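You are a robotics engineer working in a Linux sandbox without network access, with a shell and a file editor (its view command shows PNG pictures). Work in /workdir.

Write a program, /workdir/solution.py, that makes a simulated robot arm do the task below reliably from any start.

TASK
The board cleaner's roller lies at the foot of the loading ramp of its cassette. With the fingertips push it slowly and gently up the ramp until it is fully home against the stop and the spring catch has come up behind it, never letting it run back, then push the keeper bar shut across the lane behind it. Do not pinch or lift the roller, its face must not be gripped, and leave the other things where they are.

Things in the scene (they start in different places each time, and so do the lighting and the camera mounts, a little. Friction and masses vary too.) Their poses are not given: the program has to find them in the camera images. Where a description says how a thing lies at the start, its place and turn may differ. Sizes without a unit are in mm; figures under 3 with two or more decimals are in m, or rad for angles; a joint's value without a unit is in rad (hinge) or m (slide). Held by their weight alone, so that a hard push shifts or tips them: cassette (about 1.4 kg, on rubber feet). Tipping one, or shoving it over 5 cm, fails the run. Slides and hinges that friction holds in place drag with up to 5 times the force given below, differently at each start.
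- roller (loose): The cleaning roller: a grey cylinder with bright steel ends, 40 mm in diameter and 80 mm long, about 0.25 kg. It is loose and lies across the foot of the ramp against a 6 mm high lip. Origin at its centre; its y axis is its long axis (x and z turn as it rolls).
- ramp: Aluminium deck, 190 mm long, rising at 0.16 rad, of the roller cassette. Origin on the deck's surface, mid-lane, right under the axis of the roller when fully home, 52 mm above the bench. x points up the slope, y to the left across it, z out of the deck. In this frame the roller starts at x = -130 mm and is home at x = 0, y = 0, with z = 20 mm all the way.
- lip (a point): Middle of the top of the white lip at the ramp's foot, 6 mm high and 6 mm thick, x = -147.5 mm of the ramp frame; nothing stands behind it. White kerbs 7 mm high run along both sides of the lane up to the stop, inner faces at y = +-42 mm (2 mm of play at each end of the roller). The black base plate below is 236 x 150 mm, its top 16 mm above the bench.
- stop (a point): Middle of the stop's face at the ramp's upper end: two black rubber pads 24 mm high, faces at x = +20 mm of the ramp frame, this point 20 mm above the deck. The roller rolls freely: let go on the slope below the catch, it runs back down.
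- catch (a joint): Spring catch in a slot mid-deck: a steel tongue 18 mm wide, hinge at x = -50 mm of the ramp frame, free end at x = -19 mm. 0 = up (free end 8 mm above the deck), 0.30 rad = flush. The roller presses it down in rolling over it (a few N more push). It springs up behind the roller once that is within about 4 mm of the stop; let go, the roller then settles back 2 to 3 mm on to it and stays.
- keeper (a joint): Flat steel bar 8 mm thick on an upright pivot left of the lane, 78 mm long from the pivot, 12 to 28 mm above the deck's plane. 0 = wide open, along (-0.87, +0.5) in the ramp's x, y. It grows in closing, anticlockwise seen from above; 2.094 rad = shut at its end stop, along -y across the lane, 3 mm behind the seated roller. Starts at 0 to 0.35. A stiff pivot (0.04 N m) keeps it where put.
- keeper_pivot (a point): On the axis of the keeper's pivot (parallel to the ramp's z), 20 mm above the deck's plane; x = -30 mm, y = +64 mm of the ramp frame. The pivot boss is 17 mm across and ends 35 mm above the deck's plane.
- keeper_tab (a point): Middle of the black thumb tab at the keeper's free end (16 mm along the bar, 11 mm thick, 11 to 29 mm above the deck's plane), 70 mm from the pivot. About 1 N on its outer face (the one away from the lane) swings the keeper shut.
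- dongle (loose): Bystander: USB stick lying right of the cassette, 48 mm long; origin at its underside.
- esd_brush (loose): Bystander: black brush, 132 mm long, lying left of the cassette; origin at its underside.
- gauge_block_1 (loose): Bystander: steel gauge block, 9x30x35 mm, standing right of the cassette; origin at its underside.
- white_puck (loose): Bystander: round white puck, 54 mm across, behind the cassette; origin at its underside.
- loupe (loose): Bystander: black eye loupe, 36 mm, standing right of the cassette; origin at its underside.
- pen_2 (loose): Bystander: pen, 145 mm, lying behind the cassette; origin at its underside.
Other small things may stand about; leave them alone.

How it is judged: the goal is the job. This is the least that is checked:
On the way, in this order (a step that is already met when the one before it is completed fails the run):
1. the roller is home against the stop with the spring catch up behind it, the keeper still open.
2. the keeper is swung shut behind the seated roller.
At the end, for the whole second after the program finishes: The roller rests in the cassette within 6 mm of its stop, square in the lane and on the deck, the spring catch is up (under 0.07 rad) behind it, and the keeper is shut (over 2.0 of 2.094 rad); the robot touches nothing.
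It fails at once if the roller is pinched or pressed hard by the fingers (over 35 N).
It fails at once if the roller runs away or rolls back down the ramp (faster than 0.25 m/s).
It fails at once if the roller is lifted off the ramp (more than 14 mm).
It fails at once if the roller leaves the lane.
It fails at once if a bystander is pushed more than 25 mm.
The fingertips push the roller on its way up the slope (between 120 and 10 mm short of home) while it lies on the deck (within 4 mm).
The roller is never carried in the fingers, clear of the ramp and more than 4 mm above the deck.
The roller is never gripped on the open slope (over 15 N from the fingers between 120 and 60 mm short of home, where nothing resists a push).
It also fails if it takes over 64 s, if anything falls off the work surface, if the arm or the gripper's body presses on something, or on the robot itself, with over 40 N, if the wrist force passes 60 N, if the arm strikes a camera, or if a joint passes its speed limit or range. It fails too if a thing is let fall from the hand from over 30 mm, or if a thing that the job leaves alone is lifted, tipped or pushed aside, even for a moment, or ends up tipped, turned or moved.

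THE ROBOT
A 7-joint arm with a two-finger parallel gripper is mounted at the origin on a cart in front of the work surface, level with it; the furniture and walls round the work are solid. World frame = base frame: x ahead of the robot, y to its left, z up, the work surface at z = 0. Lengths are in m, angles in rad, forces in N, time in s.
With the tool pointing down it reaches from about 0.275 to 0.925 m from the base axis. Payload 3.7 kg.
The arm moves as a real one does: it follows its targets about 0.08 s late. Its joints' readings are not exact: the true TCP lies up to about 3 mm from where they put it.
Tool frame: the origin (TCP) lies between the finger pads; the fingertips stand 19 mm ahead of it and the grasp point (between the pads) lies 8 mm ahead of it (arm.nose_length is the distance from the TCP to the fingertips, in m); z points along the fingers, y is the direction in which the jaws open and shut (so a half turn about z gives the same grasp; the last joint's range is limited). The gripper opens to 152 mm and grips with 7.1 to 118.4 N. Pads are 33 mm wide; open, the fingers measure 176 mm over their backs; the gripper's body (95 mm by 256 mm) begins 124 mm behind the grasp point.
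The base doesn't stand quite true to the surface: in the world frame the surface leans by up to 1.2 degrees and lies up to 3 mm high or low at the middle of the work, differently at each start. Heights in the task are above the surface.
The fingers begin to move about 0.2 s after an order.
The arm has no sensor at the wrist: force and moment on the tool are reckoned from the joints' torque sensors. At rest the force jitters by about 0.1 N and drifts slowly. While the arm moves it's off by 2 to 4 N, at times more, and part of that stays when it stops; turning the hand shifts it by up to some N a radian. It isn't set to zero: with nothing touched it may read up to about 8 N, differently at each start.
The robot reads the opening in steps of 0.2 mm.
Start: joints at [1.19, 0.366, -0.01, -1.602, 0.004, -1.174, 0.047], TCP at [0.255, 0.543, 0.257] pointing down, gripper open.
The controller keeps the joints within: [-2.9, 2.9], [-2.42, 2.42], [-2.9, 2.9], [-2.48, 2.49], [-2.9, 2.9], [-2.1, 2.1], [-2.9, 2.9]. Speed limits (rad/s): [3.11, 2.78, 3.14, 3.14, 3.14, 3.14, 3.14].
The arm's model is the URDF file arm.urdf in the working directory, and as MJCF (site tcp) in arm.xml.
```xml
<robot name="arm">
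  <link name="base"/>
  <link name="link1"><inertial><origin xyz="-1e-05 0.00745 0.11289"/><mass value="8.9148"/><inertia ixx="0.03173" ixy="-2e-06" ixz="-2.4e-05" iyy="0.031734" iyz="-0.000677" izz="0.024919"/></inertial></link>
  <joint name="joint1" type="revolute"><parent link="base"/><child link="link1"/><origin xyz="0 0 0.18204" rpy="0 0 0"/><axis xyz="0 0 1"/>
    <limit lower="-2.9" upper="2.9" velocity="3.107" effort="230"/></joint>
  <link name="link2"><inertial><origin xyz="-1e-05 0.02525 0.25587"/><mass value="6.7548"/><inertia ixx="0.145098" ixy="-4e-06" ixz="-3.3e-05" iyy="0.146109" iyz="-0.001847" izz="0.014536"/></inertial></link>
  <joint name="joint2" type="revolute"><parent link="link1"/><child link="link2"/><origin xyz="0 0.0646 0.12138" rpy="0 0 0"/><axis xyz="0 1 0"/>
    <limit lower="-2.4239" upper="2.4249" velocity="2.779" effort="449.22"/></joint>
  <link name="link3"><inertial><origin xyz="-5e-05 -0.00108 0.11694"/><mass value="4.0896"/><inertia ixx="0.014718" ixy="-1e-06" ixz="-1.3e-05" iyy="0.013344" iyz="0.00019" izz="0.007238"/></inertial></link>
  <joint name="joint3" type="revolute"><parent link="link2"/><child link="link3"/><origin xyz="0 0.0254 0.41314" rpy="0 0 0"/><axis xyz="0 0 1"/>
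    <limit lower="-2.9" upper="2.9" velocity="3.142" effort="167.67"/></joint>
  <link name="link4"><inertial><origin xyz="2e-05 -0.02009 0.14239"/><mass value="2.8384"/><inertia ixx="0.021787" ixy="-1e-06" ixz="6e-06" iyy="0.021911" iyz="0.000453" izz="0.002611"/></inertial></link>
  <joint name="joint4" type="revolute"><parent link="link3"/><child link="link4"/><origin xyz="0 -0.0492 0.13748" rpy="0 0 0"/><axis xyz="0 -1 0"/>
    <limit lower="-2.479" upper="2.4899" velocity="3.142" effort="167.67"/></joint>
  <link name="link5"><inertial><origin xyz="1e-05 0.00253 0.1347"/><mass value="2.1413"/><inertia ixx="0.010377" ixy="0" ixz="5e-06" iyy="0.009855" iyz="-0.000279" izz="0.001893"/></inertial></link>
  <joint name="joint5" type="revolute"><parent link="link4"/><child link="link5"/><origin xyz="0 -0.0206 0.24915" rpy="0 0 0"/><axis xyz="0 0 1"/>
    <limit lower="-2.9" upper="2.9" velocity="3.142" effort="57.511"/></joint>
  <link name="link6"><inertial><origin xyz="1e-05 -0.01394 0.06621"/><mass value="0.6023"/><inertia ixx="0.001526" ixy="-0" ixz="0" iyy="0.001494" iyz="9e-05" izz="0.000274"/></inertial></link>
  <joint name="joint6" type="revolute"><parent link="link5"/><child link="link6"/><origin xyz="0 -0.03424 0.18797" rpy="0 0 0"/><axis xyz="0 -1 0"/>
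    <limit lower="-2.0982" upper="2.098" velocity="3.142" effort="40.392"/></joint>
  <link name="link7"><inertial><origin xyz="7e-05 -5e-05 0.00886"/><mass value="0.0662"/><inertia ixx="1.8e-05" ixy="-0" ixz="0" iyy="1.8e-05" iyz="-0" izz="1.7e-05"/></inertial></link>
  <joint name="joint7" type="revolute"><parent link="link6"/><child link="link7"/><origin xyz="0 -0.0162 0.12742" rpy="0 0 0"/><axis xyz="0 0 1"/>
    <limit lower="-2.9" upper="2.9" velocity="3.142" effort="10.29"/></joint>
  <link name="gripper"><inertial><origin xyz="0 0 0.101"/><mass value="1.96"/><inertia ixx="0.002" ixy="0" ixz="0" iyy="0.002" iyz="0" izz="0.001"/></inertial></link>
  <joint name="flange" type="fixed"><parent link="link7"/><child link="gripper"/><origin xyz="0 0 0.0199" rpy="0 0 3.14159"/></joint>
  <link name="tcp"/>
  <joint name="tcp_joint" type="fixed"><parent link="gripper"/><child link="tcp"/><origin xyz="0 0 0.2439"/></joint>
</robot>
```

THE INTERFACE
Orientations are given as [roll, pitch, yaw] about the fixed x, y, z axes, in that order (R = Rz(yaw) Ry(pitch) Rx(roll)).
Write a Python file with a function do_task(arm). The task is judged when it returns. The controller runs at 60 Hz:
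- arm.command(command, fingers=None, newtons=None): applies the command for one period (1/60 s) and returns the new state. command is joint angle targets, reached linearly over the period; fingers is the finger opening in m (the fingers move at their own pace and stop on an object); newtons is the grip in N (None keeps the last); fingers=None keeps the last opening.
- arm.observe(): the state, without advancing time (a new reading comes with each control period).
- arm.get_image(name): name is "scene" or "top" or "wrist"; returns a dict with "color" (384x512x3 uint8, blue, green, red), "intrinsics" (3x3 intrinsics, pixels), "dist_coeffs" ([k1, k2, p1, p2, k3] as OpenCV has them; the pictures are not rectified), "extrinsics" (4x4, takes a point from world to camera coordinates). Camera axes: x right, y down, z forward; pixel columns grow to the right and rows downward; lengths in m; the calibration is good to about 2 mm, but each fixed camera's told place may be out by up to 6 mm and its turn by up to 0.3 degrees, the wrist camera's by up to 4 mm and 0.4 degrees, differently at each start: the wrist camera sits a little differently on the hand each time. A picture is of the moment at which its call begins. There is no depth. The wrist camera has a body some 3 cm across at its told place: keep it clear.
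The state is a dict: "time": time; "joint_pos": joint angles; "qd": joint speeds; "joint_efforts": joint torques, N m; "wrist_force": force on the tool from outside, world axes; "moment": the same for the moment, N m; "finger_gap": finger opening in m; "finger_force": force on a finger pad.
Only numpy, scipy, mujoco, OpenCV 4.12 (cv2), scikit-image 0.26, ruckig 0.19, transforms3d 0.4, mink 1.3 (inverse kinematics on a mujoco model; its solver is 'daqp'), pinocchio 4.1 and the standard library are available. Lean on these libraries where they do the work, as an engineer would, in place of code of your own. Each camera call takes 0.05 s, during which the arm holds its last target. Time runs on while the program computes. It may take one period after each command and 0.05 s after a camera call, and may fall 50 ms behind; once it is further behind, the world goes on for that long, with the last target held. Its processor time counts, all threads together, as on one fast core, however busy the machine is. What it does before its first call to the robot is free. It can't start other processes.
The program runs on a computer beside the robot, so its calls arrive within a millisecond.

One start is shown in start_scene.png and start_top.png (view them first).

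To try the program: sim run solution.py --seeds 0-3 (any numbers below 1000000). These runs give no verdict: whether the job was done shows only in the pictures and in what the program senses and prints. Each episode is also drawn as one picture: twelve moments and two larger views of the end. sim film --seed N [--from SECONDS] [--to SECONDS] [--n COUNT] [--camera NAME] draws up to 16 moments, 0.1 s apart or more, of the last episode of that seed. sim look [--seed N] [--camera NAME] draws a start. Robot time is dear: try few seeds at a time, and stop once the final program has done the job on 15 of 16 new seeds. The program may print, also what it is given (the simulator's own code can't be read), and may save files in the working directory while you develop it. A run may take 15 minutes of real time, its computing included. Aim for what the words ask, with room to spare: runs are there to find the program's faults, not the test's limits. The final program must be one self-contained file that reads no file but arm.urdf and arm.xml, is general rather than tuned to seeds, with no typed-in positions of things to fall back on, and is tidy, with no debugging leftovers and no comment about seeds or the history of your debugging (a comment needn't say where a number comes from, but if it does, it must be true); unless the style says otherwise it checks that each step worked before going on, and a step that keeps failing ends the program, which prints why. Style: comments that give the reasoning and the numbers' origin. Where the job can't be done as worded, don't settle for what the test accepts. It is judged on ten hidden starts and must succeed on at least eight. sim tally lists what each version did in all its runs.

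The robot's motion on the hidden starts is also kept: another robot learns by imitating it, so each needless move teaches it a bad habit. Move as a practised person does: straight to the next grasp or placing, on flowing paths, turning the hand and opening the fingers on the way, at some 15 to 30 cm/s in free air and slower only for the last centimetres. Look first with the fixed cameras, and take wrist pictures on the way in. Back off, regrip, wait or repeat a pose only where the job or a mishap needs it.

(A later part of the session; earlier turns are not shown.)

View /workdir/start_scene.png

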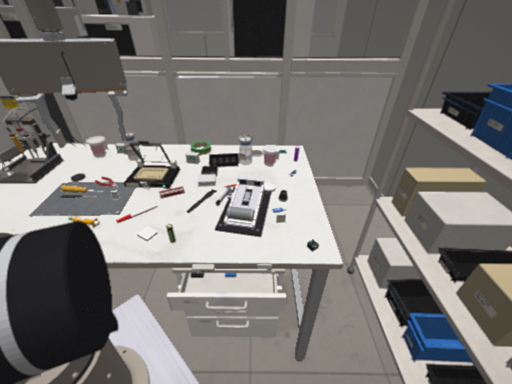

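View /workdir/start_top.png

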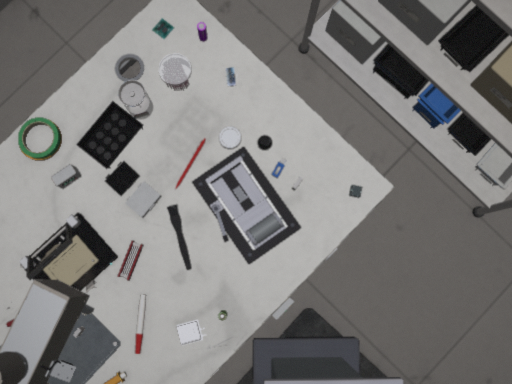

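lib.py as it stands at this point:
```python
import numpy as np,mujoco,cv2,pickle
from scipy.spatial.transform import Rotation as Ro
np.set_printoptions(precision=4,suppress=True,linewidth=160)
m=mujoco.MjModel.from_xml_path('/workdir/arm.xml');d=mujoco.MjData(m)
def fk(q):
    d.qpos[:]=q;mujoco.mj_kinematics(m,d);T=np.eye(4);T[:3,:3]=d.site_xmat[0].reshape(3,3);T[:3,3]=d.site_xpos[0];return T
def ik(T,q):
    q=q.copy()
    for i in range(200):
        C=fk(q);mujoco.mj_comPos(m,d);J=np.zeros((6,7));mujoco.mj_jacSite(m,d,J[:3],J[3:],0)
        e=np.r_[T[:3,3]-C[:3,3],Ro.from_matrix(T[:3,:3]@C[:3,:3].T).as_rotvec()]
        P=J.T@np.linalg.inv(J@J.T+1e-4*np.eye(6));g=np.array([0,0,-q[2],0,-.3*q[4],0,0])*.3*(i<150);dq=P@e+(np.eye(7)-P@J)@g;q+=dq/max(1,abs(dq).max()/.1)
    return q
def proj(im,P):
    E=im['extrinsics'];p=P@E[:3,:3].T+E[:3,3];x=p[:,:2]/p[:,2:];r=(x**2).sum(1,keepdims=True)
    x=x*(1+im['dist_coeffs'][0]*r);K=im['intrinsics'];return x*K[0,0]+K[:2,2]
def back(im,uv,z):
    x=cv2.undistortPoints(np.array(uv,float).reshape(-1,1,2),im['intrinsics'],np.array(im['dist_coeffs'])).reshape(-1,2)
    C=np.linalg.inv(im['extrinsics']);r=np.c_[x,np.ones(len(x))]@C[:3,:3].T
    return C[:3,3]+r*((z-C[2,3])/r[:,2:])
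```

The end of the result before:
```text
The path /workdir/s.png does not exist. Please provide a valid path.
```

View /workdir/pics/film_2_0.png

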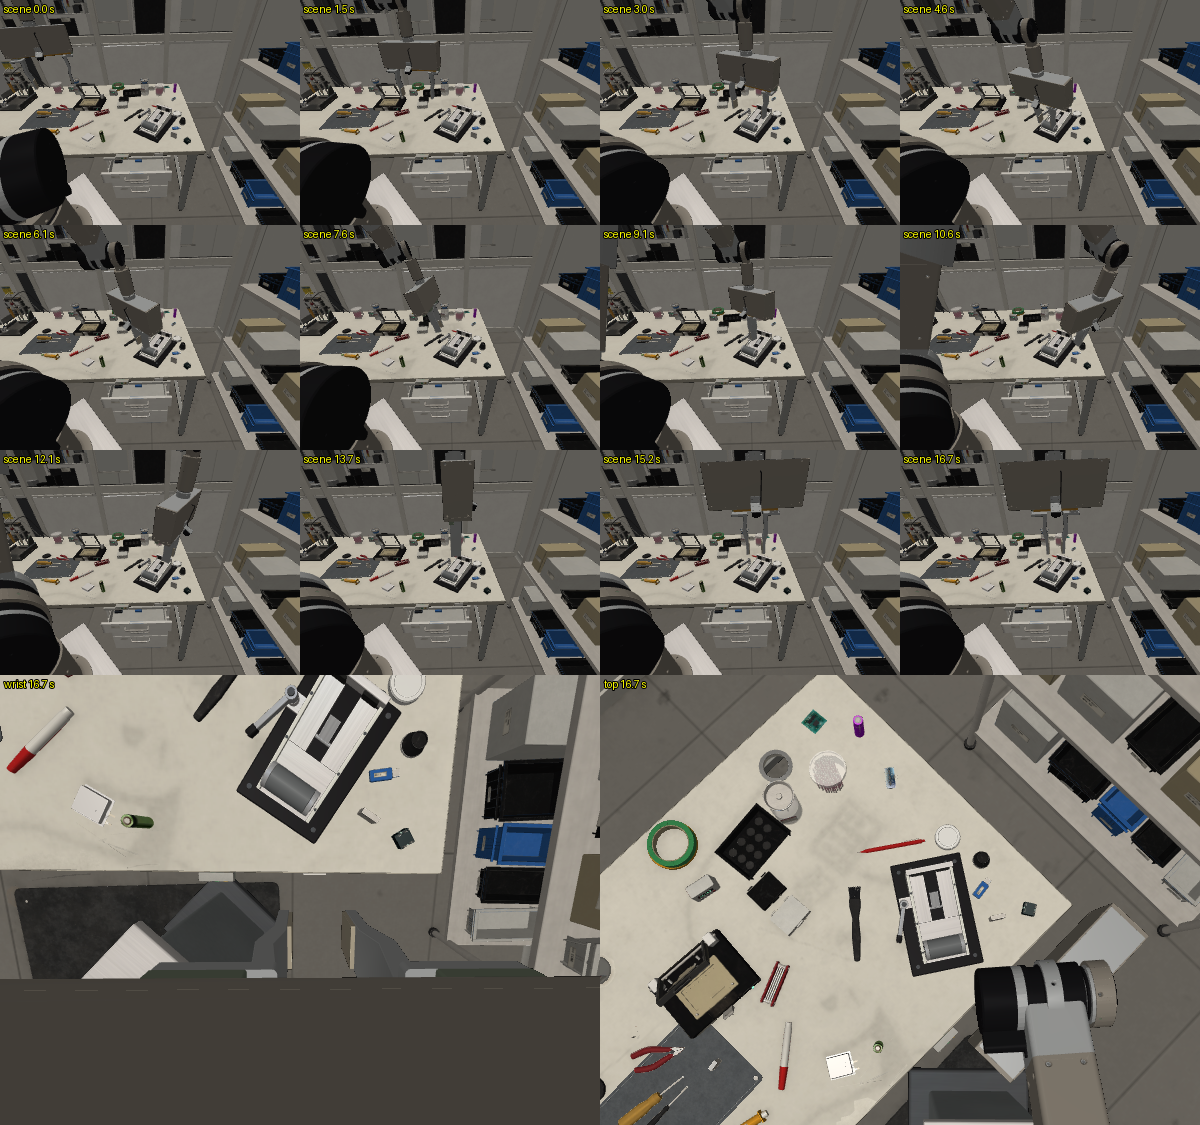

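```bash
cd /workdir; python -c "
from lib import *
o,l=pickle.load(open('d/p2.pk','rb'))
f=lambda a,k:cv2.resize(a,None,fx=k,fy=k,interpolation=cv2.INTER_CUBIC)
S=[x['scene']['color'] for x in o[7:]]
cv2.imwrite('s.png',np.hstack([f(S[0][80:200,210:320],7),f(S[1][80:200,210:320],7)]))
for x in o[7:]:
  T=fk(x['s']['joint_pos']);print(np.linalg.inv(T)@np.linalg.inv(x['scene']['extrinsics'])[:,3]); print((proj(x['scene'],np.array([[a,b,c] for c in(.019,-.03) for b in(-.032,.032) for a in(-.0165,.0165)])@T[:3,:3].T+T[:3,3])-[210,80]+.5)*7)
for x in o: print(x['s']['finger_gap'],(np.linalg.inv(fk(x['s']['joint_pos']))@np.linalg.inv(x['wrist']['extrinsics']))[:3,3], x['s']['wrist_force'])
"
```

View /workdir/s.png

```text
[ 0.0237 -0.4497 -0.254   1.    ]
[[434.7971 726.5656]
 [316.9896 732.2662]
 [415.6724 614.0229]
 [309.0442 619.145 ]
 [435.865  570.8295]
 [310.9869 576.8167]
 [415.6226 467.7251]
 [303.2124 473.0767]]
[-0.4496 -0.0242 -0.254   1.    ]
[[261.0303 705.8493]
 [259.5171 647.4702]
 [483.8793 694.9572]
 [471.2024 637.1688]
 [251.9142 552.8339]
 [250.7935 499.2843]
 [487.8014 541.428 ]
 [474.2326 488.5255]]
0.15254399999999999 [ 0.0715 -0.0128 -0.2232] [ 2.4878  3.6007 -5.9558]
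0.15254399999999999 [ 0.0715 -0.0128 -0.2232] [ 4.2736  3.3066 -5.6687]
0.15254399999999999 [ 0.0715 -0.0128 -0.2233] [ 4.9867  2.1279 -7.3253]
0.15254399999999999 [ 0.0715 -0.0128 -0.2233] [ 4.6686  1.7584 -5.9338]
0.040096 [ 0.0715 -0.0128 -0.2232] [ 5.4603  0.9042 -5.7946]
0.040096 [ 0.0715 -0.0128 -0.2232] [ 5.459  -4.488  -5.0405]
0.000448 [ 0.0714 -0.0128 -0.2233] [ 0.3105  4.2802 -4.7858]
0.040096 [ 0.0715 -0.0128 -0.2232] [-2.2913  1.1474 -6.0402]
0.040096 [ 0.0715 -0.0128 -0.2233] [ 4.2753  3.1524 -6.5688]
```

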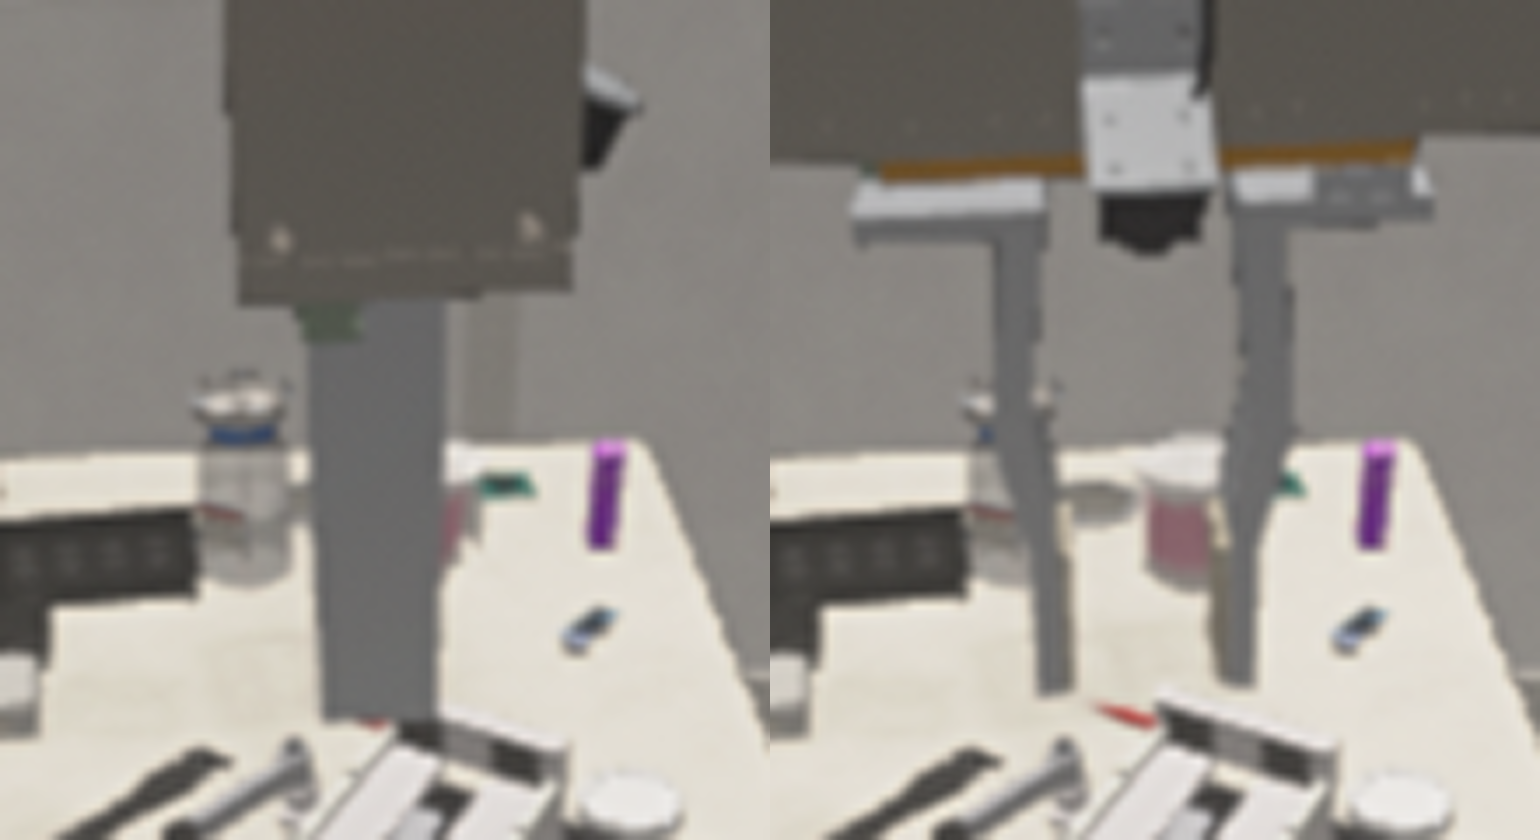

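```bash
cd /workdir; cat > ba.py <<'E'
from lib import *
from scipy.optimize import least_squares
o,l=pickle.load(open('d/p2.pk','rb'))
V={3:((160,15),(0,0),dict(kl0=(231,312),kl1=(245,572),kl2=(254,786),kr0=(612,307),kr1=(597,567),kr2=(587,780),sfl=(181,120),snl=(213,853),snr=(619,845),cap=(137,399),cfl=(128,57),cfr=(692,53),cnr=(661,893),cnl=(171,904),el=(371,564),er=(470,563),cl=(384,336),cr=(459,335),bl=(199,72),br=(657,69),b2l=(202,128),b2r=(655,125),tab=(76,676))),
4:((160,0),(760,0),dict(kl0=(1006,226),kl1=(1011,469),kl2=(1014,692),kr0=(1345,225),kr1=(1344,466),kr2=(1346,689),sfl=(967,124),snl=(970,788),snr=(1383,782),cap=(918,265),cfl=(922,78),cfr=(1406,80),cnr=(1428,842),cnl=(924,850),el=(1130,474),er=(1223,474),cl=(1142,252),cr=(1211,252),ll=(1008,773),lr=(1352,769),pl=(1122,106),pr=(1228,106),b2l=(984,42),b2r=(1375,44))),
5:((180,30),(0,0),dict(kl0=(305,460),kl1=(512,545),kl2=(699,623),kr0=(415,171),kr1=(612,261),sfl=(124,480),snl=(740,707),cap=(361,537),cnr=(910,335),cfr=(227,90),cl=(370,350),el=(538,447),er=(567,365),ll=(762,660),bl=(139,380),b2l=(180,398),br=(272,58),b2r=(307,70))),
6:((110,30),(0,940),dict(kl0=(542,1097),kl1=(343,1191),kr0=(665,1386),kr1=(457,1477),kr2=(267,1559),sfr=(831,1401),snr=(222,1643),cap=(436,1017),cnl=(32,1272),cr=(594,1277),er=(424,1378),lr=(205,1598),b2r=(802,1320),br=(838,1305),bl=(692,981),b2l=(658,992)))}
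obs=[(v,k,(np.array(p)-z+.5)/4-.5+off) for v,(off,z,D) in V.items() for k,p in D.items()]
names=[k for k in sorted({k for _,k,_ in obs}) if sum(kk==k for _,kk,_ in obs)>1];obs=[x for x in obs if x[1] in names]
def T6(x):
    T=np.eye(4);T[:3,:3]=Ro.from_rotvec(x[:3]).as_matrix();T[:3,3]=x[3:];return T
def res(x):
    P=x[6:].reshape(-1,3);r=[]
    for v,k,uv in obs:
        im=dict(o[v]['wrist']);im['extrinsics']=T6(x[:6])@im['extrinsics'];r+=list(proj(im,P[[names.index(k)]])[0]-uv)
    return np.r_[r,x[:3]/.007*.3,x[3:6]/.004*.3]
s=least_squares(res,np.r_[np.zeros(6),np.tile([.58,.13,.03],len(names))],loss='soft_l1',f_scale=.3);print(s.x[:6],np.std(s.fun))
P=dict(zip(names,s.x[6:].reshape(-1,3)))
ex=P['kl0']+P['kr0']-P['kl2']-P['kr2'];ex/=np.linalg.norm(ex);ey=sum(P[f'kl{i}']-P[f'kr{i}'] for i in range(3));ey-=ex*(ey@ex);ey/=np.linalg.norm(ey);R=np.c_[ex,ey,np.cross(ex,ey)]
O=P['cap']-R@[-.03,.064,.0355];print(R,O)
Rb=Ro.from_euler('y',-.16).as_matrix()
for k in names:print(k,R.T@(P[k]-O)*1e3,Rb@R.T@(P[k]-O)*1e3+[0,0,52])
E
python ba.py
```

```bash
cd /workdir; mkdir -p tops; for s in $(seq 100 123); do p=$(sim look --seed $s --camera top | awk '{print $2}'); mv $p tops/$s.png; done; python -c "
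import cv2,numpy as np
I=[cv2.imread(f'tops/{s}.png')[70:320,130:390] for s in range(100,124)]
cv2.imwrite('m.png',np.vstack([np.hstack(I[i:i+6]) for i in range(0,24,6)]))"
```

View /workdir/m.png

```text
[-0.0019 -0.0023 -0.0012  0.0013  0.0018 -0.0015] 0.22971096226992282
[[ 0.9661 -0.2128 -0.1462]
 [ 0.2076  0.9769 -0.05  ]
 [ 0.1535  0.018   0.988 ]] [0.6309 0.1473 0.0482]
b2l [24.5209 47.185  30.2942] [19.3813 47.185  85.8139]
b2r [ 24.8329 -47.6613  29.6483] [ 19.7922 -47.6613  85.2259]
bl [35.0072 46.8589 28.493 ] [30.0207 46.8589 85.7064]
br [ 35.0051 -47.4011  28.7541] [ 29.977  -47.4011  85.9638]
cap [-30.   64.   35.5] [-35.2726  64.      82.267 ]
cfl [ 50.1727  73.3605 -39.6129] [55.8429 73.3605 20.8864]
cfr [ 50.6536 -74.5845 -42.1609] [ 56.7236 -74.5845  18.4476]
cl [-18.3616   8.884   10.3453] [-19.7753   8.884   59.2878]
cnl [-181.7909   74.4695   -9.385 ] [-177.9737   74.4695   13.7722]
cnr [-181.3223  -74.6383   -7.8665] [-177.753   -74.6383   15.3461]
cr [-18.3181  -9.0123   9.6116] [-19.6154  -9.0123  58.5704]
el [-75.1227  12.6017   2.2553] [-74.5225  12.6017  42.2581]
er [-75.0938 -13.2198   2.4982] [-74.5326 -13.2198  42.5024]
kl0 [-12.2313  44.6604  10.6822] [-13.7769  44.6604  60.5971]
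kl1 [-74.8624  44.5917  10.1495] [-75.5232  44.5917  50.0929]
kl2 [-134.3671   45.1644   10.7212] [-134.359    45.1644   41.1772]
kr0 [-12.1182 -44.9811  10.7662] [-13.6787 -44.9811  60.6981]
kr1 [-74.9515 -45.0675  10.0595] [-75.5968 -45.0675  49.9899]
kr2 [-134.7452  -45.485    10.7272] [-134.7331  -45.485    41.1229]
ll [-156.9683   47.4237    9.1283] [-156.4177   47.4237   36.0038]
lr [-157.2971  -48.1261    8.7012] [-156.6743  -48.1261   35.5298]
sfl [ 34.2899  59.7371 -34.4494] [39.3403 59.7371 23.4536]
snl [-162.7279   59.8891   -4.8729] [-159.8731   59.8891   21.2638]
snr [-163.0401  -60.0565   -4.8385] [-160.1868  -60.0565   21.2481]
```

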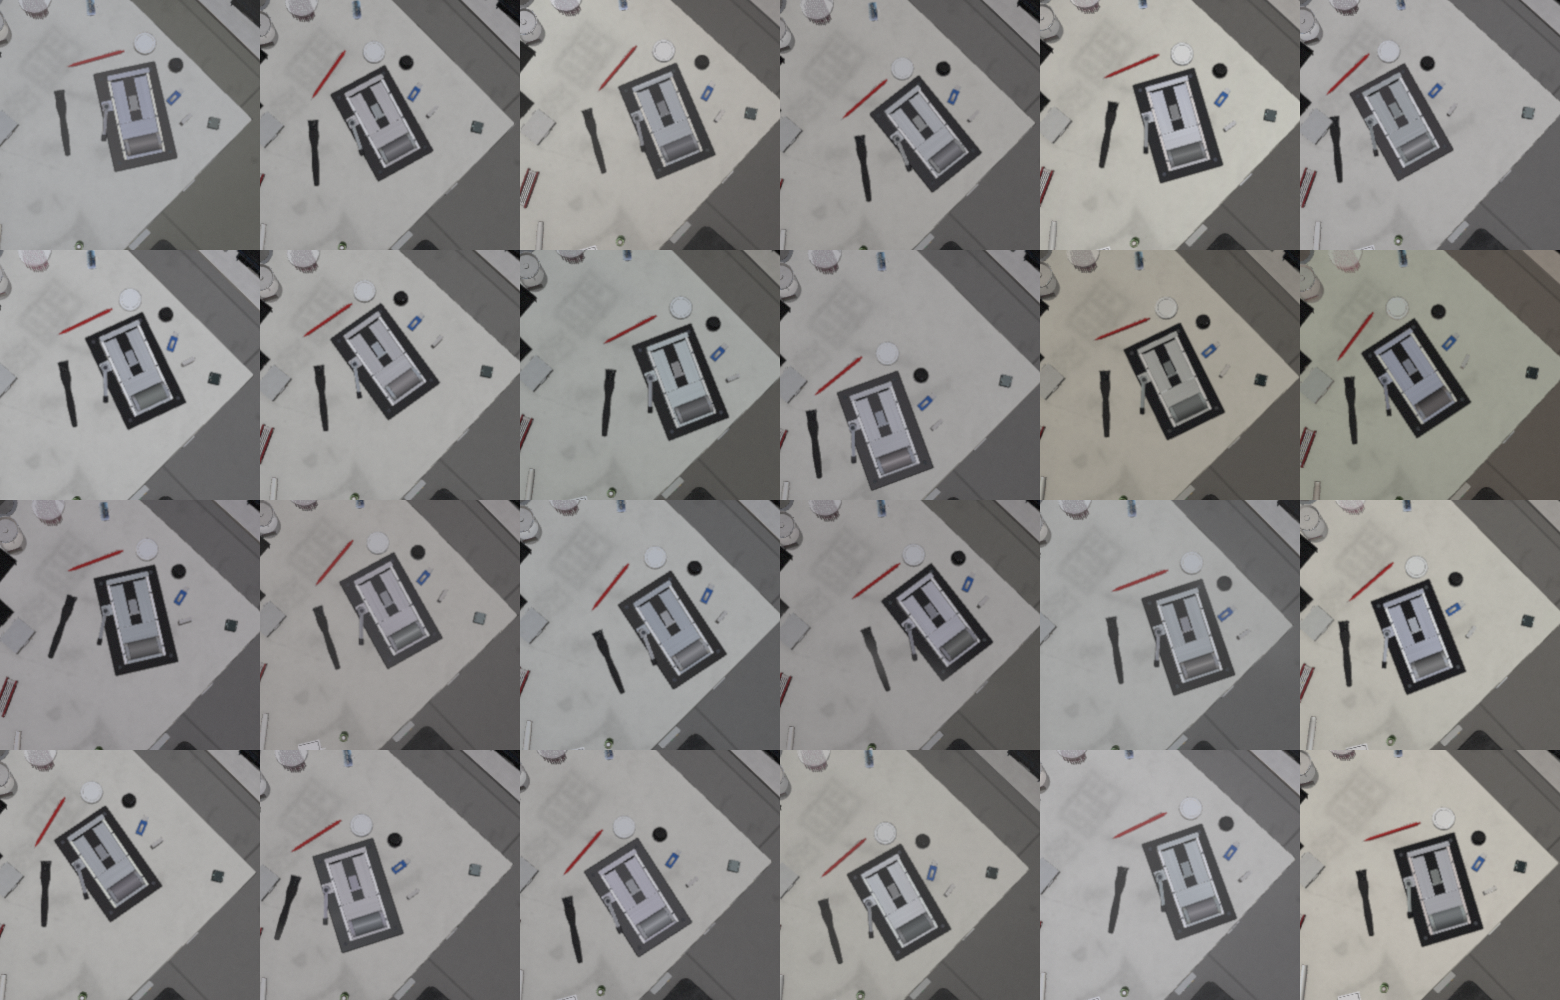

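```bash
cd /workdir; cat > solution.py <<'E'
"""Push the cleaning roller up its ramp on to the catch, then swing the keeper shut.

The top camera finds the cassette roughly.  The wrist camera, first tied to the
fingertips that it sees, then fixes the ramp's frame from pictures taken on the
way.  All motion is laid out in that frame, with the hand square to the deck.
The end stops of roller and keeper are felt, and the results checked by eye.
"""
import os
from collections import deque, namedtuple

import cv2
import mink
import mujoco
import numpy as np
from scipy.interpolate import BPoly
from scipy.ndimage import map_coordinates
from scipy.optimize import least_squares
from scipy.spatial.transform import Rotation

cv2.setNumThreads(1)

MM = 1e-3
DT = 1 / 60
X, Y, Z = np.eye(3)


class Failure(Exception):
    """A step could not be done; the message says why."""


def pose(rotvec=(0, 0, 0), place=(0, 0, 0)):
    T = np.eye(4)
    T[:3, :3] = cv2.Rodrigues(np.array(rotvec, float))[0]
    T[:3, 3] = place
    return T


def apply(T, points):
    return points @ T[:3, :3].T + T[:3, 3]


inv = np.linalg.inv

# ---------------------------------------------------------------- geometry
# From the task.  Coordinates are in the ramp's frame unless said otherwise.
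SLOPE = 0.16
RAMP_ON_BENCH = pose(-SLOPE * Y, 52 * MM * Z)
PLATE_TOP = 16 * MM
ROLLER_RADIUS = 20 * MM
ROLLER_START = -130 * MM
PIVOT = np.array([-30, 64, 0]) * MM
KEEPER_OPEN = np.radians(150)        # the bar's direction at angle 0
KEEPER_SHUT = 2.094
TAB_HALF = 5.5 * MM
NOSE = 19 * MM                       # TCP to fingertips
FINGER_HALF_WIDTH = 16.5 * MM
FINGER_THICKNESS = 12 * MM           # (176 over the backs - 152 opening) / 2

Edges = namedtuple("Edges", "points along dark")


def make_edges(segments, spacing):
    """Sample (from, to, direction of the darker side) segments, given in mm."""
    rows = []
    for a, b, dark in segments:
        a, b = np.array(a) * MM, np.array(b) * MM
        length = np.linalg.norm(b - a)
        for p in np.linspace(a, b, int(length / spacing) + 2):
            rows.append((p, (b - a) / length, dark))
    return Edges(*np.array(rows).transpose(1, 0, 2))


def cassette_edges():
    """The cassette's black-against-bright edges.

    What the task does not give was triangulated from wrist pictures: the plate
    spans x = -178..58 of the level frame under the ramp's origin, the kerbs
    are 6 mm wide, and the slot is 26 mm wide and begins at x = -75.
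    """
    def on_plate(x, y):
        return apply(inv(RAMP_ON_BENCH), np.array([x * MM, y * MM, PLATE_TOP])) / MM

    segments = [(on_plate(-178, -70), on_plate(-178, 70), X),
                (on_plate(58, -70), on_plate(58, 70), -X),
                ((-75, -10, 0), (-75, 10, 0), X),
                ((-19, -6, 8), (-19, 6, 8), X)]
    for s in (1, -1):
        segments += [(on_plate(-173, 75 * s), on_plate(53, 75 * s), -s * Y),
                     ((-152, 48 * s, 7), (15, 48 * s, 7), s * Y),
                     ((-72, 13 * s, 0), (-57, 13 * s, 0), -s * Y),
                     ((-15, 13 * s, 0), (12, 13 * s, 0), -s * Y)]
    return make_edges(segments, 4 * MM)


def finger_edges(gap):
    """Outline of the fingertips against the bright bench, in the tool's frame."""
    w, tip, half = FINGER_HALF_WIDTH / MM, NOSE / MM, gap / 2 / MM
    segments = []
    for s in (1, -1):
        segments += [((w, s * (half + 5), tip), (w, s * (half + 10), tip), -X),
                     ((w - 4, s * half, tip), (4 - w, s * half, tip), s * Y)]
    return make_edges(segments, 1 * MM)


CASSETTE = cassette_edges()


def hidden_by(eye, points, low, high):
    """Which sight lines from the eye to the points cross the box (in mm)."""
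    rays = points - eye + 1e-12
    a, b = (np.array(low) * MM - eye) / rays, (np.array(high) * MM - eye) / rays
    enter, leave = np.minimum(a, b).max(axis=1), np.maximum(a, b).min(axis=1)
    return (enter < leave) & (enter < 0.995) & (leave > 0)


# ------------------------------------------------------------------ vision
class View:
    """One picture, with the camera's pose in the world."""

    def __init__(self, image, correction=np.eye(4)):
        self.grey = cv2.cvtColor(image["color"], cv2.COLOR_BGR2GRAY).astype(np.float32)
        self.K = np.array(image["intrinsics"], float)
        self.distortion = np.array(image["dist_coeffs"], float)
        self.from_world = correction @ np.array(image["extrinsics"])

    def project(self, to_camera, points):
        flat = apply(to_camera, points.reshape(-1, 3))
        uv = cv2.projectPoints(flat, np.zeros(3), np.zeros(3), self.K, self.distortion)[0]
        return uv.reshape(points.shape[:-1] + (2,))

    def sample(self, uv):
        return map_coordinates(self.grey, [uv[..., 1], uv[..., 0]], order=1, mode="nearest")

    def contains(self, uv, margin=4):
        return ((uv > margin) & (uv < np.array(self.grey.shape[::-1]) - 1 - margin)).all(axis=-1)

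    def outline(self, to_camera, edges):
        """Pixels of the edge points, and unit normals towards their dark side."""
        uv = self.project(to_camera, edges.points)
        tangent = self.project(to_camera, edges.points + MM * edges.along) - uv
        dark = self.project(to_camera, edges.points + MM * edges.dark) - uv
        normal = tangent[:, ::-1] * (1, -1) / np.linalg.norm(tangent, axis=1, keepdims=True)
        return uv, normal * np.sign((normal * dark).sum(axis=1, keepdims=True))

    def step(self, uv, normal):
        """Fall in brightness over the 2 px across an edge."""
        return self.sample(uv - normal) - self.sample(uv + normal)


MIN_CONTRAST = 15     # grey levels; well above the noise, well below any real edge


def fit_edges(view, before, after, edges, sigma, search):
    """Find the small motion D for which before @ D @ after lays the edges on the picture.

    sigma is the prior spread of D (turn, shift) and search the reach in px.
    Returns D and the share of edge points that were found within 1 px.
    """
    # Slide the whole outline first, so that no point locks on a neighbouring edge.
    uv, normal = view.outline(before @ after, edges)
    span = np.arange(-search, search + 1, 1.5)
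    shifts = np.stack(np.meshgrid(span, span), axis=-1).reshape(-1, 1, 2)
    votes = np.clip(view.step(uv[::2] + shifts, normal[::2]), 0, 4 * MIN_CONTRAST).sum(axis=1)
    uv = uv + shifts[votes.argmax()]

    def locate(x):
        return view.project(before @ pose(*(x * sigma).reshape(2, 3)) @ after, edges.points)

    x = np.zeros(6)
    for reach in (5, 2.5, 2):
        offsets = np.arange(-reach, reach + 0.01, 0.25)
        steps = view.step(uv[:, None] + offsets[:, None] * normal[:, None], normal[:, None])
        peak = steps.max(axis=1, keepdims=True)
        found = peak[:, 0] > MIN_CONTRAST
        # Sub-pixel place: centroid of the upper half of the strongest step.
        near = np.abs(offsets - offsets[steps.argmax(axis=1)][:, None]) <= 1.5
        weight = np.clip(steps - peak / 2, 0, None) * near + 1e-9
        seen = uv + normal * (weight @ offsets / weight.sum(axis=1))[:, None]

        def misfit(uv):
            return ((uv - seen) * normal).sum(axis=1)

        def residuals(x):
            # arcsinh leaves errors under 0.5 px as they are and tames outliers.
            return np.r_[np.arcsinh(2 * misfit(locate(x))[found]) / 2, x]

        x = least_squares(residuals, x, method="lm", ftol=1e-3, xtol=1e-3).x
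        uv = locate(x)
    return pose(*(x * sigma).reshape(2, 3)), np.mean(found & (np.abs(misfit(uv)) < 1))


def spread(tilt_deg, yaw_deg, shift_mm, height_mm):
    return np.r_[np.radians([tilt_deg, tilt_deg, yaw_deg]), np.array([shift_mm, shift_mm, height_mm]) * MM]


def refine_ramp(view, ramp, sigma, search, roller_x=ROLLER_START, tool=None, gap=0.0):
    """Fit the ramp's frame to the cassette's edges that this view can see."""
    to_camera = view.from_world @ ramp
    eye = inv(to_camera)[:3, 3]
    points = CASSETTE.points
    roller = roller_x / MM
    visible = view.contains(view.project(to_camera, points))
    # Deck and kerbs, stop, keeper (anywhere in its open range) and roller, with a margin.
    for low, high in (((-157, -48, -40), (25, 48, -1)), ((18, -51, -40), (38, 51, 30)),
                      ((-112, 44, -30), (-14, 108, 38)), ((roller - 22, -43, 0), (roller + 22, 43, 32))):
        visible &= ~hidden_by(eye, points, low, high)
    if tool is not None:
        to_tool = inv(tool) @ ramp
        outer = gap / 2 / MM + 26       # the fingers flare above their pads
        for low, high in (((-20, -outer, -120), (20, outer, 22)), ((-50, -200, -200), (50, 200, -95))):
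            visible &= ~hidden_by(apply(to_tool, eye), apply(to_tool, points), low, high)
    if visible.sum() < 40:
        return ramp, 0.0
    edges = Edges(*(part[visible] for part in CASSETTE))
    motion, share = fit_edges(view, to_camera, np.eye(4), edges, sigma, search)
    return ramp @ motion, share


def find_ramp(view):
    """Search the arm's reach in the top picture for the cassette, at every turn."""
    cell = 4 * MM
    xs, ys = np.arange(0.2, 1.05, cell), np.arange(-0.6, 0.6, cell)
    grid = np.stack(np.broadcast_arrays(xs, ys[:, None], PLATE_TOP), axis=-1)
    plan = view.sample(view.project(view.from_world, grid))

    # Bench, plate, deck, slot and roller seen from above: mm extents and brightness.
    corner = np.array([-190, -88])
    template = np.ones((44, 65), np.float32)
    for x0, x1, half, shade in ((-178, 58, 75, 0), (-155, 32, 48, 1), (-75, 20, 13, 0.2), (-151, -111, 40, 0.5)):
        (c0, r0), (c1, r1) = np.rint((np.array([[x0, -half], [x1, half]]) - corner) * MM / cell).astype(int)
        template[r0:r1, c0:c1] = shade

    size = int(np.hypot(*plan.shape))
    best = (-1, None, None)
    for degrees in range(0, 360, 6):
        warp = cv2.getRotationMatrix2D((len(xs) / 2, len(ys) / 2), degrees, 1)
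        warp[:, 2] += (size - np.array(plan.shape[::-1])) / 2
        turned = cv2.warpAffine(plan, warp, (size, size), borderValue=float(plan.mean()))
        _, score, _, at = cv2.minMaxLoc(cv2.matchTemplate(turned, template, cv2.TM_CCOEFF_NORMED))
        if score > best[0]:
            origin = cv2.invertAffineTransform(warp) @ np.r_[at - corner * MM / cell - 0.5, 1]
            best = (score, np.radians(degrees), (xs[0], ys[0]) + origin * cell)
    _, yaw, origin = best
    return refine_ramp(view, pose(yaw * Z, np.r_[origin, 0]) @ RAMP_ON_BENCH, spread(0.05, 4, 8, 0.3), 3)
E
cat > t1.py <<'E'
from lib import *
import solution as S,time
o,l=pickle.load(open('d/p2.pk','rb'))
t=time.process_time();r0,sh=S.find_ramp(S.View(o[0]['top']));print(r0,sh,time.process_time()-t)
v=S.View(o[0]['wrist']);T=fk(o[0]['s']['joint_pos']);fe=S.finger_edges(o[0]['s']['finger_gap'])
t=time.process_time();C,sh=S.fit_edges(v,np.eye(4),v.from_world@T,fe,S.spread(.2,.2,2,2),8);print(Ro.from_matrix(C[:3,:3]).as_rotvec(),C[:3,3],sh,time.process_time()-t)
def draw(im,uv,box,k=5):
    a=cv2.resize(im[box[1]:box[3],box[0]:box[2]],None,fx=k,fy=k,interpolation=cv2.INTER_CUBIC)
    for p in (uv-box[:2]+.5)*k-.5:cv2.circle(a,tuple(np.rint(p).astype(int)),1,(0,0,255),-1)
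    return a
cv2.imwrite('z.png',draw(o[0]['wrist']['color'],v.project(C@v.from_world@T,fe.points),(140,185,400,265),6))
ims=[]
for i in range(2,7):
    v=S.View(o[i]['wrist'],C);T=fk(o[i]['s']['joint_pos'])
    t=time.process_time();r,sh=S.refine_ramp(v,r0,S.spread(.6,1,8,4),18,tool=T,gap=o[i]['s']['finger_gap']);print(i,r[:3,3],Ro.from_matrix(r[:3,:3]).as_euler('xyz'),sh,time.process_time()-t)
    if i in(3,4):ims.append(draw(o[i]['wrist']['color'],v.project(v.from_world@r,S.CASSETTE.points),(160,0,350,250),4))
    uv,n=v.outline(v.from_world@r,S.CASSETTE);off=np.arange(-2,2.01,.1);st=v.step(uv[:,None]+off[:,None]*n[:,None],n[:,None]);w=np.clip(st-st.max(1,keepdims=True)/2,0,None)+1e-9;e=w@off/w.sum(1)
    br=np.r_[0,np.where(np.linalg.norm(np.diff(S.CASSETTE.points,axis=0),axis=1)>.0045)[0]+1,len(e)]
    print('  ',np.round([np.median(e[a:b]) for a,b in zip(br,br[1:])],2))
cv2.imwrite('m.png',np.hstack(ims))
for s in range(100,124):
    im=dict(o[0]['top']);im['color']=cv2.imread(f'tops/{s}.png');r,sh=S.find_ramp(S.View(im));print(s,r[:3,3],np.arctan2(r[1,0],r[0,0]).round(3),round(sh,2))
E
python t1.py
```

View /workdir/m.png

View /workdir/z.png

```text
[[ 0.9667 -0.2029 -0.1558  0.6332]
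 [ 0.2001  0.9792 -0.0332  0.1466]
 [ 0.1593  0.001   0.9872  0.0519]
 [ 0.      0.      0.      1.    ]] 1.0 0.462746267
[-0.0013  0.0005 -0.0026] [ 0.0007  0.0016 -0.0005] 1.0 0.028218327000000043
2 [0.6301 0.1477 0.0493] [ 0.0197 -0.1569  0.2074] 0.9726775956284153 0.03818909500000012
   [ 0.41  0.01 -0.13  1.05  0.2   0.05  0.02  0.1   0.19  0.21  0.2   0.1 ]
3 [0.6303 0.147  0.0495] [ 0.021  -0.1544  0.2059] 0.9637681159420289 0.046012056999999995
   [ 0.63  0.04 -0.33  1.06  0.46  0.02  0.    0.08  0.2   0.27  0.21  0.13]
4 [0.6302 0.1469 0.0498] [ 0.0195 -0.1619  0.2086] 0.9702380952380952 0.046806865999999836
   [ 0.07 -0.12 -0.3   1.35  0.14  0.16 -0.2   0.11  0.17  0.23  0.11  0.28]
5 [0.6301 0.1465 0.049 ] [ 0.0186 -0.1698  0.2135] 0.9471153846153846 0.039942925000000074
   [ 0.22  0.09 -0.06  1.29 -0.78  0.05  0.21  0.18  0.08  0.32  0.27  0.19]
6 [0.6296 0.1466 0.05  ] [ 0.0018 -0.1651  0.2066] 0.9698795180722891 0.041236239999999924
   [ 0.19 -0.07 -0.13  1.4   0.01  0.27 -0.21 -0.19 -0.41  0.01 -0.02  0.02]
100 [0.6642 0.1734 0.0518] 0.218 0.94
101 [0.6423 0.2202 0.0516] 0.5 0.55
102 [0.6497 0.1578 0.0519] 0.394 1.0
103 [0.612  0.1748 0.0521] 0.676 0.92
104 [0.6418 0.1721 0.0518] 0.281 0.99
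105 [0.6442 0.2683 0.0519] 0.51 1.0
106 [0.6498 0.1859 0.0518] 0.44 1.0
107 [0.6658 0.2206 0.0518] 0.627 0.86
108 [0.6251 0.1252 0.052 ] 0.371 1.0
109 [0.5141 0.2504 0.0522] 0.352 0.99
110 [0.6251 0.1903 0.0516] 0.453 0.89
111 [0.628  0.2385 0.052 ] 0.586 1.0
112 [0.6555 0.1738 0.0517] 0.228 0.86
113 [0.6705 0.1996 0.0519] 0.505 0.86
114 [0.6243 0.1545 0.0518] 0.577 1.0
115 [0.6397 0.147  0.0518] 0.654 1.0
116 [0.6144 0.15   0.0522] 0.321 1.0
117 [0.6129 0.2227 0.052 ] 0.374 0.68
118 [0.6611 0.2579 0.0515] 0.605 0.85
119 [0.5953 0.2649 0.0517] 0.308 1.0
120 [0.5838 0.2328 0.0515] 0.571 1.0
121 [0.5741 0.2278 0.0517] 0.521 0.56
122 [0.6259 0.1485 0.0519] 0.341 1.0
123 [0.6095 0.1707 0.0517] 0.284 1.0
```

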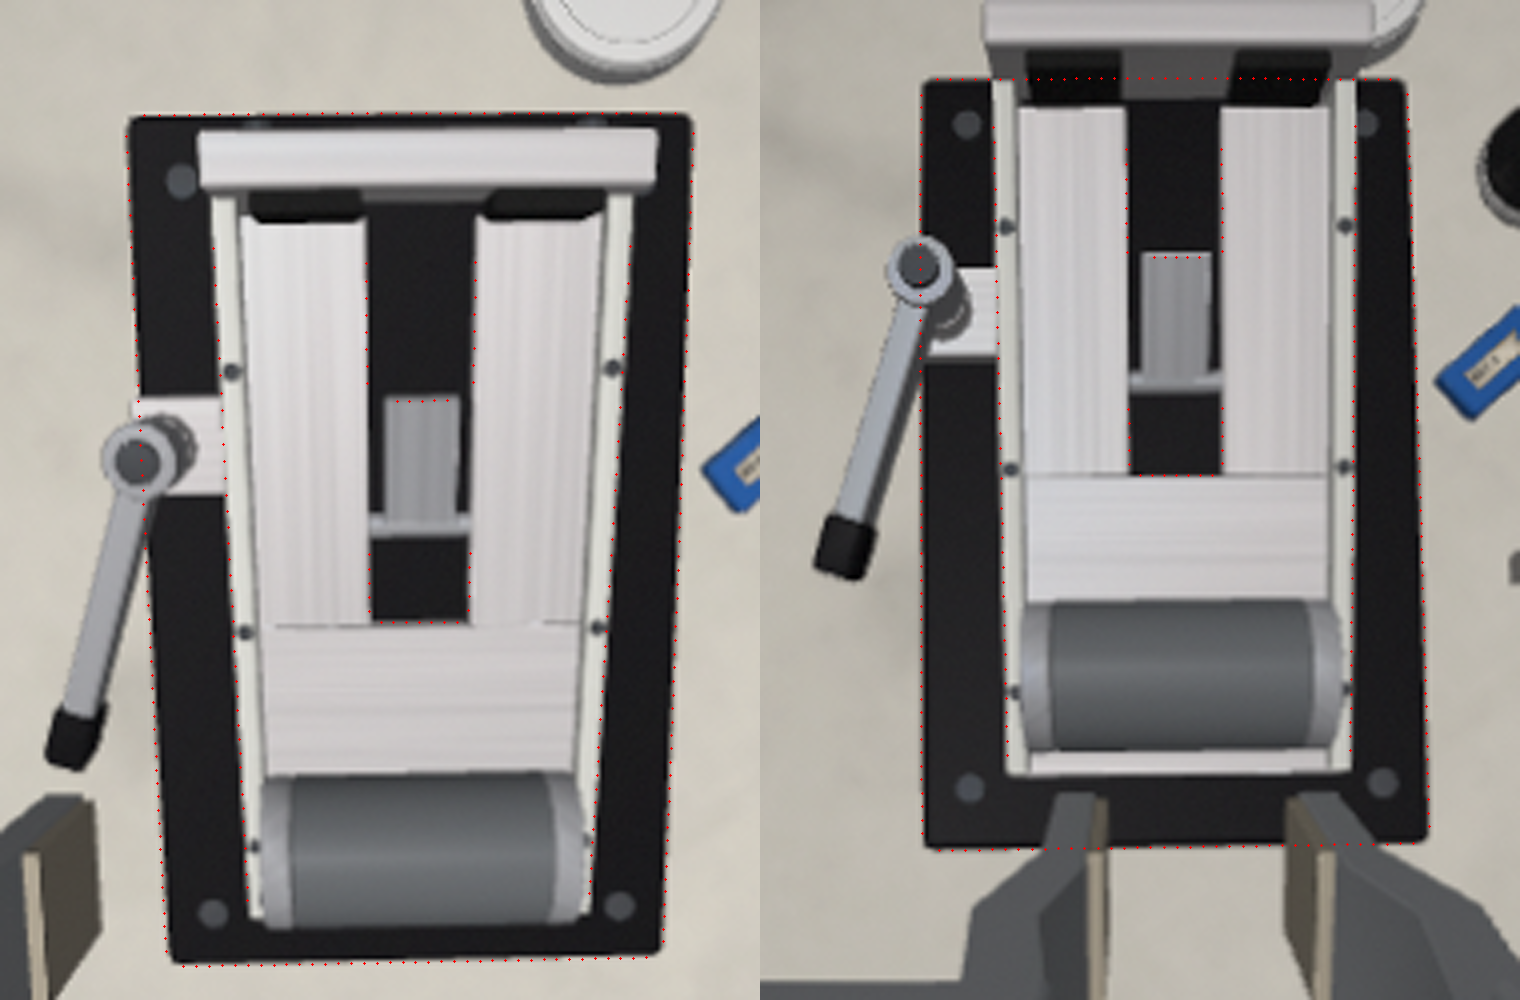

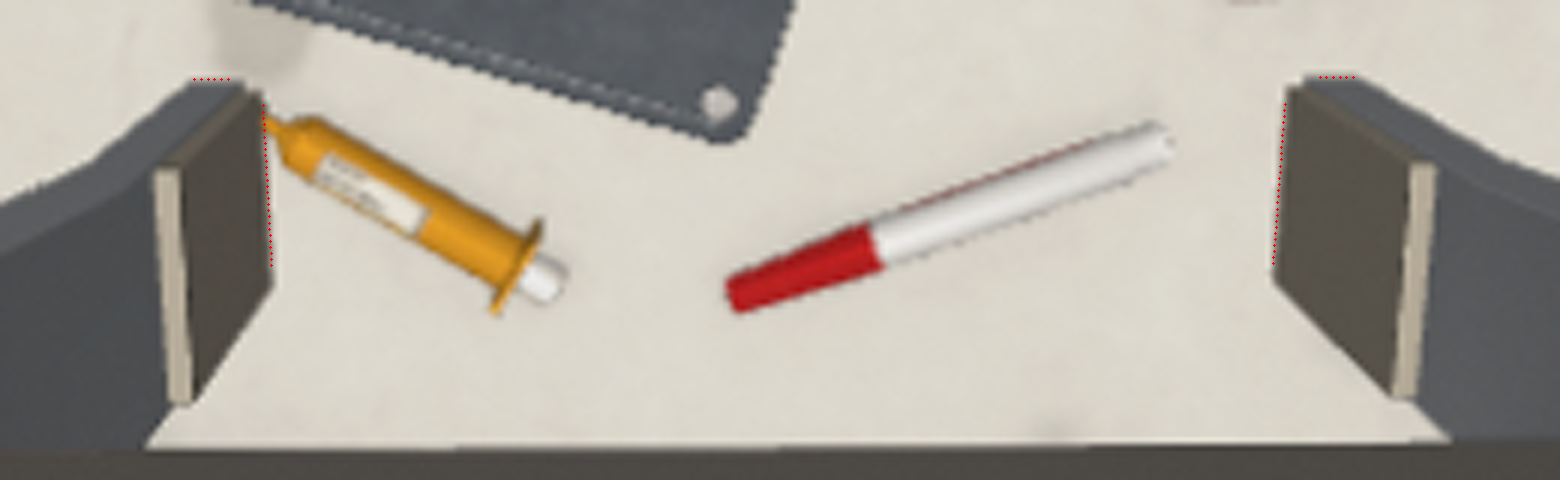

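```bash
cd /workdir; python - <<'E'
s=open('solution.py').read()
s=s.replace("from scipy.interpolate import BPoly","from scipy.interpolate import PchipInterpolator")
s=s.replace("""                ((-75, -10, 0), (-75, 10, 0), X),
                ((-19, -6, 8), (-19, 6, 8), X)]""","""                ((-75, -10, 0), (-75, 10, 0), X)]""")
s=s.replace("cell = 4 * MM","cell = 6 * MM").replace("np.ones((44, 65), np.float32)","np.ones((30, 44), np.float32)").replace("np.array([-190, -88])","np.array([-190, -90])").replace("range(0, 360, 6)","range(0, 360, 8)")
s+='''

# ------------------------------------------------------------------ motion
# A hand pose is six numbers in the ramp's frame: the point midway between the
# fingertips, and a turn away from HAND (fingers square to the deck, jaws
# across the lane, camera on the uphill side where it sees the work).
HAND = pose(np.pi * X) @ pose(place=-NOSE * Z)
CRUISE = 0.28
ACCELERATION = 0.6


def hand(x, y, z, yaw=0.0):
    return np.array([x, y, z, 0, 0, yaw])


def plan(waypoints):
    """One hand pose per control period through (pose, speed limit) waypoints.

    The monotone spline rounds the corners without overshooting on any axis, so
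    a clearance kept at the waypoints is kept between them too.
    """
    poses, limits = (np.array(column) for column in zip(*waypoints))
    knots = np.r_[0, np.cumsum(np.linalg.norm(np.diff(poses[:, :3], axis=0), axis=1) + 1e-6)]
    curve = PchipInterpolator(knots, poses)
    u = np.linspace(0, knots[-1], 1500)
    s = np.r_[0, np.cumsum(np.linalg.norm(np.diff(curve(u)[:, :3], axis=0), axis=1))]
    at = np.interp(knots, u, s)
    # Between two waypoints keep to the larger of their limits, and brake in time for each.
    ceiling = np.maximum(limits[:-1], limits[1:])[np.searchsorted(knots[1:-1], u)]
    braking = np.sqrt(limits ** 2 + 2 * ACCELERATION * np.abs(s[:, None] - at)).min(axis=1)
    speed = np.minimum(ceiling, braking)
    t = np.r_[0, np.cumsum(2 * np.diff(s) / (speed[1:] + speed[:-1]))]
    return curve(np.interp(np.arange(DT, t[-1] + DT, DT), t, u))


class Robot:
    """Moves the hand in the ramp's frame, whose estimate may improve on the way."""

    def __init__(self, arm, model):
        self.arm = arm
        self.state = arm.observe()
        self.sensed = mink.Configuration(model, np.array(self.state["joint_pos"]))
        self.target = mink.Configuration(model, np.array(self.state["joint_pos"]))
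        self.reach = mink.FrameTask("tcp", "site", position_cost=1.0, orientation_cost=0.3)
        # The spare joint is spent on keeping the elbow upright.
        self.posture = mink.PostureTask(model, cost=[0, 0, 0.003, 0, 0, 0, 0])
        self.posture.set_target(np.zeros(7))
        self.limits = [mink.ConfigurationLimit(model, min_distance_from_limits=0.02),
                       mink.VelocityLimit(model, {f"joint{i}": 2.0 for i in range(1, 8)})]
        self.correction = np.eye(4)
        self.gap = None

    def tool(self):
        self.sensed.update(np.array(self.state["joint_pos"]))
        return self.sensed.get_transform_frame_to_world("tcp", "site").as_matrix()

    def picture(self, name="wrist"):
        self.state = self.arm.observe()
        return View(self.arm.get_image(name), self.correction if name == "wrist" else np.eye(4))

    def adopt(self, ramp):
        self.ramp, self.easing, self.frame = ramp, ramp.copy(), ramp.copy()
        T = inv(ramp) @ self.tool() @ inv(HAND)
        self.pose = np.r_[T[:3, 3], Rotation.from_matrix(T[:3, :3]).as_rotvec()]

    def move(self, hand_pose):
        # Two lags of 0.1 s ease a new estimate in without a jerk.
        self.easing += (self.ramp - self.easing) * DT / 0.1
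        self.frame += (self.easing - self.frame) * DT / 0.1
        self.pose = hand_pose
        self.reach.set_target(mink.SE3.from_matrix(self.frame @ pose(hand_pose[3:], hand_pose[:3]) @ HAND))
        velocity = mink.solve_ik(self.target, [self.reach, self.posture], DT, "daqp", damping=1e-5, limits=self.limits)
        self.target.integrate_inplace(velocity, DT)
        self.state = self.arm.command(self.target.q, self.gap)
'''
open('solution.py','w').write(s)
E
cat > try1.py <<'E'
exec(open('/workdir/solution.py').read())
import pickle
class Spy:
    def __init__(s,a):s.a=a;s.log=[];s.ims=[];s.r=None
    def observe(s):return s.a.observe()
    def get_image(s,n):
        st=s.a.observe();i=s.a.get_image(n);s.ims.append((n,st,i,getattr(s.r,'ramp',None)));return i
    def command(s,q,*a):
        st=s.a.command(q,*a);s.log.append((np.array(q),st,s.r.pose.copy(),s.r.frame.copy()));return st
def do_task(arm):
    model=mujoco.MjModel.from_xml_path('arm.xml')
    arm=Spy(arm);r=arm.r=Robot(arm,model)
    try:
        ramp,sh=find_ramp(r.picture('top'));print(sh)
        v=r.picture();r.correction,sh=fit_edges(v,np.eye(4),v.from_world@r.tool(),finger_edges(r.state['finger_gap']),spread(.2,.2,2,2),8);print(sh,r.correction[:3,3])
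        r.adopt(ramp);r.gap=.036
        def look(sig,se,rx):
            v=r.picture();new,sh=refine_ramp(v,r.ramp,sig,se,rx,r.tool(),r.state['finger_gap']);print('look',r.state['time'],sh,(inv(r.ramp)@new)[:3,3]);return new
        F=lambda:r.ramp[:3,0]@r.state['wrist_force']
        seen=0;base=[]
        for p in plan([(r.pose,0),(hand(-.180,.04,.10),CRUISE),(hand(-.180,0,.045),.12),(hand(-.178,0,.02),.05),(hand(-.170,0,.013),.03),(hand(-.044,0,.013),.035),(hand(-.042,0,.013),.008),(hand(-.0345,0,.013),.008)]):
            r.move(p)
            if seen==0 and p[2]<.11:r.ramp=look(spread(.6,1,8,4),18,-.13);seen=1
            if seen==1 and p[2]<.03:look(spread(.3,.5,2,2),4,-.13);seen=2
            if -.15<p[0]<-.11 and seen>=2:base.append(F())
            if seen==2 and p[0]>-.105:look(spread(.3,.5,2,2),4,p[0]+.0365);seen=3
            if seen==3 and np.median(base)-F()>7:print('force stop',p);break
        x=r.pose[0]
        for i in range(20):r.move(r.pose)
        r.picture()
        for p in plan([(r.pose,0),(hand(-.047,0,.013),.02),(hand(-.048,0,.013),0)]):r.move(p)
        for i in range(6):r.move(r.pose)
        r.ramp=look(spread(.3,.5,2,2),4,-.003);r.gap=0.
        def kp(th,z=.015):
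            a=KEEPER_OPEN+th;u=np.array([np.cos(a),np.sin(a),0]);n=np.cross(Z,u);yaw=-.6*(1-th/KEEPER_SHUT)
            c=PIVOT+.068*u-TAB_HALF*n-apply(pose(yaw*Z),np.array([FINGER_HALF_WIDTH,-FINGER_THICKNESS,0]))
            return hand(c[0],c[1],z,yaw)
        k0=kp(-.12)
        W=[(r.pose,0),(hand(-.06,0,.03),.15),(hand(-.095,.045,.048,-.2),.2),(kp(-.15,.045),.1),(kp(-.13,.02),.05)]+[(kp(t),.06) for t in np.linspace(-.05,1.95,14)]+[(kp(2.),.008),(kp(2.12),.008)]
        n=0
        for p in plan(W):
            r.move(p);n+=1
            if n in(30,50):r.picture()
        for i in range(20):r.move(r.pose)
        r.picture()
        e=r.pose;n=0
        for p in plan([(e,0),(e+hand(-.01,0,.003),.08),(e+hand(-.025,0,.06),.2),(e+hand(-.026,0,.065),0)]):
            r.move(p);n+=1
            if n==22:r.picture()
        for i in range(10):r.move(r.pose)
        look(spread(.3,.5,2,2),4,-.003)
    finally:
        pickle.dump((arm.log,arm.ims,r.correction),open(f'/workdir/d/run_{len(os.listdir("/workdir/d"))}.pk','wb'))
E
sim run try1.py --seeds 0; ls d; python -c "import matplotlib"
```

```text
seed 0: ran (16.47 s)
  peaks (forces smoothed over 0.04 s; joint_speed as a share of its limit): {'wrist_N': 5.44, 'joint_speed': 0.48}
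  printed:
    1.0
    1.0 [ 0.0006975   0.00162229 -0.00053594]
    look 1.9167 1.0 [-0.00339887  0.00166717 -0.00217121]
    look 2.4833 1.0 [-0.00027951 -0.00129198  0.00050425]
    look 4.7333 1.0 [-0.00033071 -0.00169323  0.00040445]
    look 8.7333 1.0 [-4.11047464e-05 -1.50982165e-03 -1.94367294e-04]
    look 15.1167 1.0 [ 0.00030713  0.00076397 -0.00024301]
seed 0 drawn, picture: /workdir/pics/film_3_0.png
1 run
p2.pk
run_2.pk
start_0.pk
Traceback (most recent call last):
  File "<string>", line 1, in <module>
    import matplotlib
ModuleNotFoundError: No module named 'matplotlib'
```

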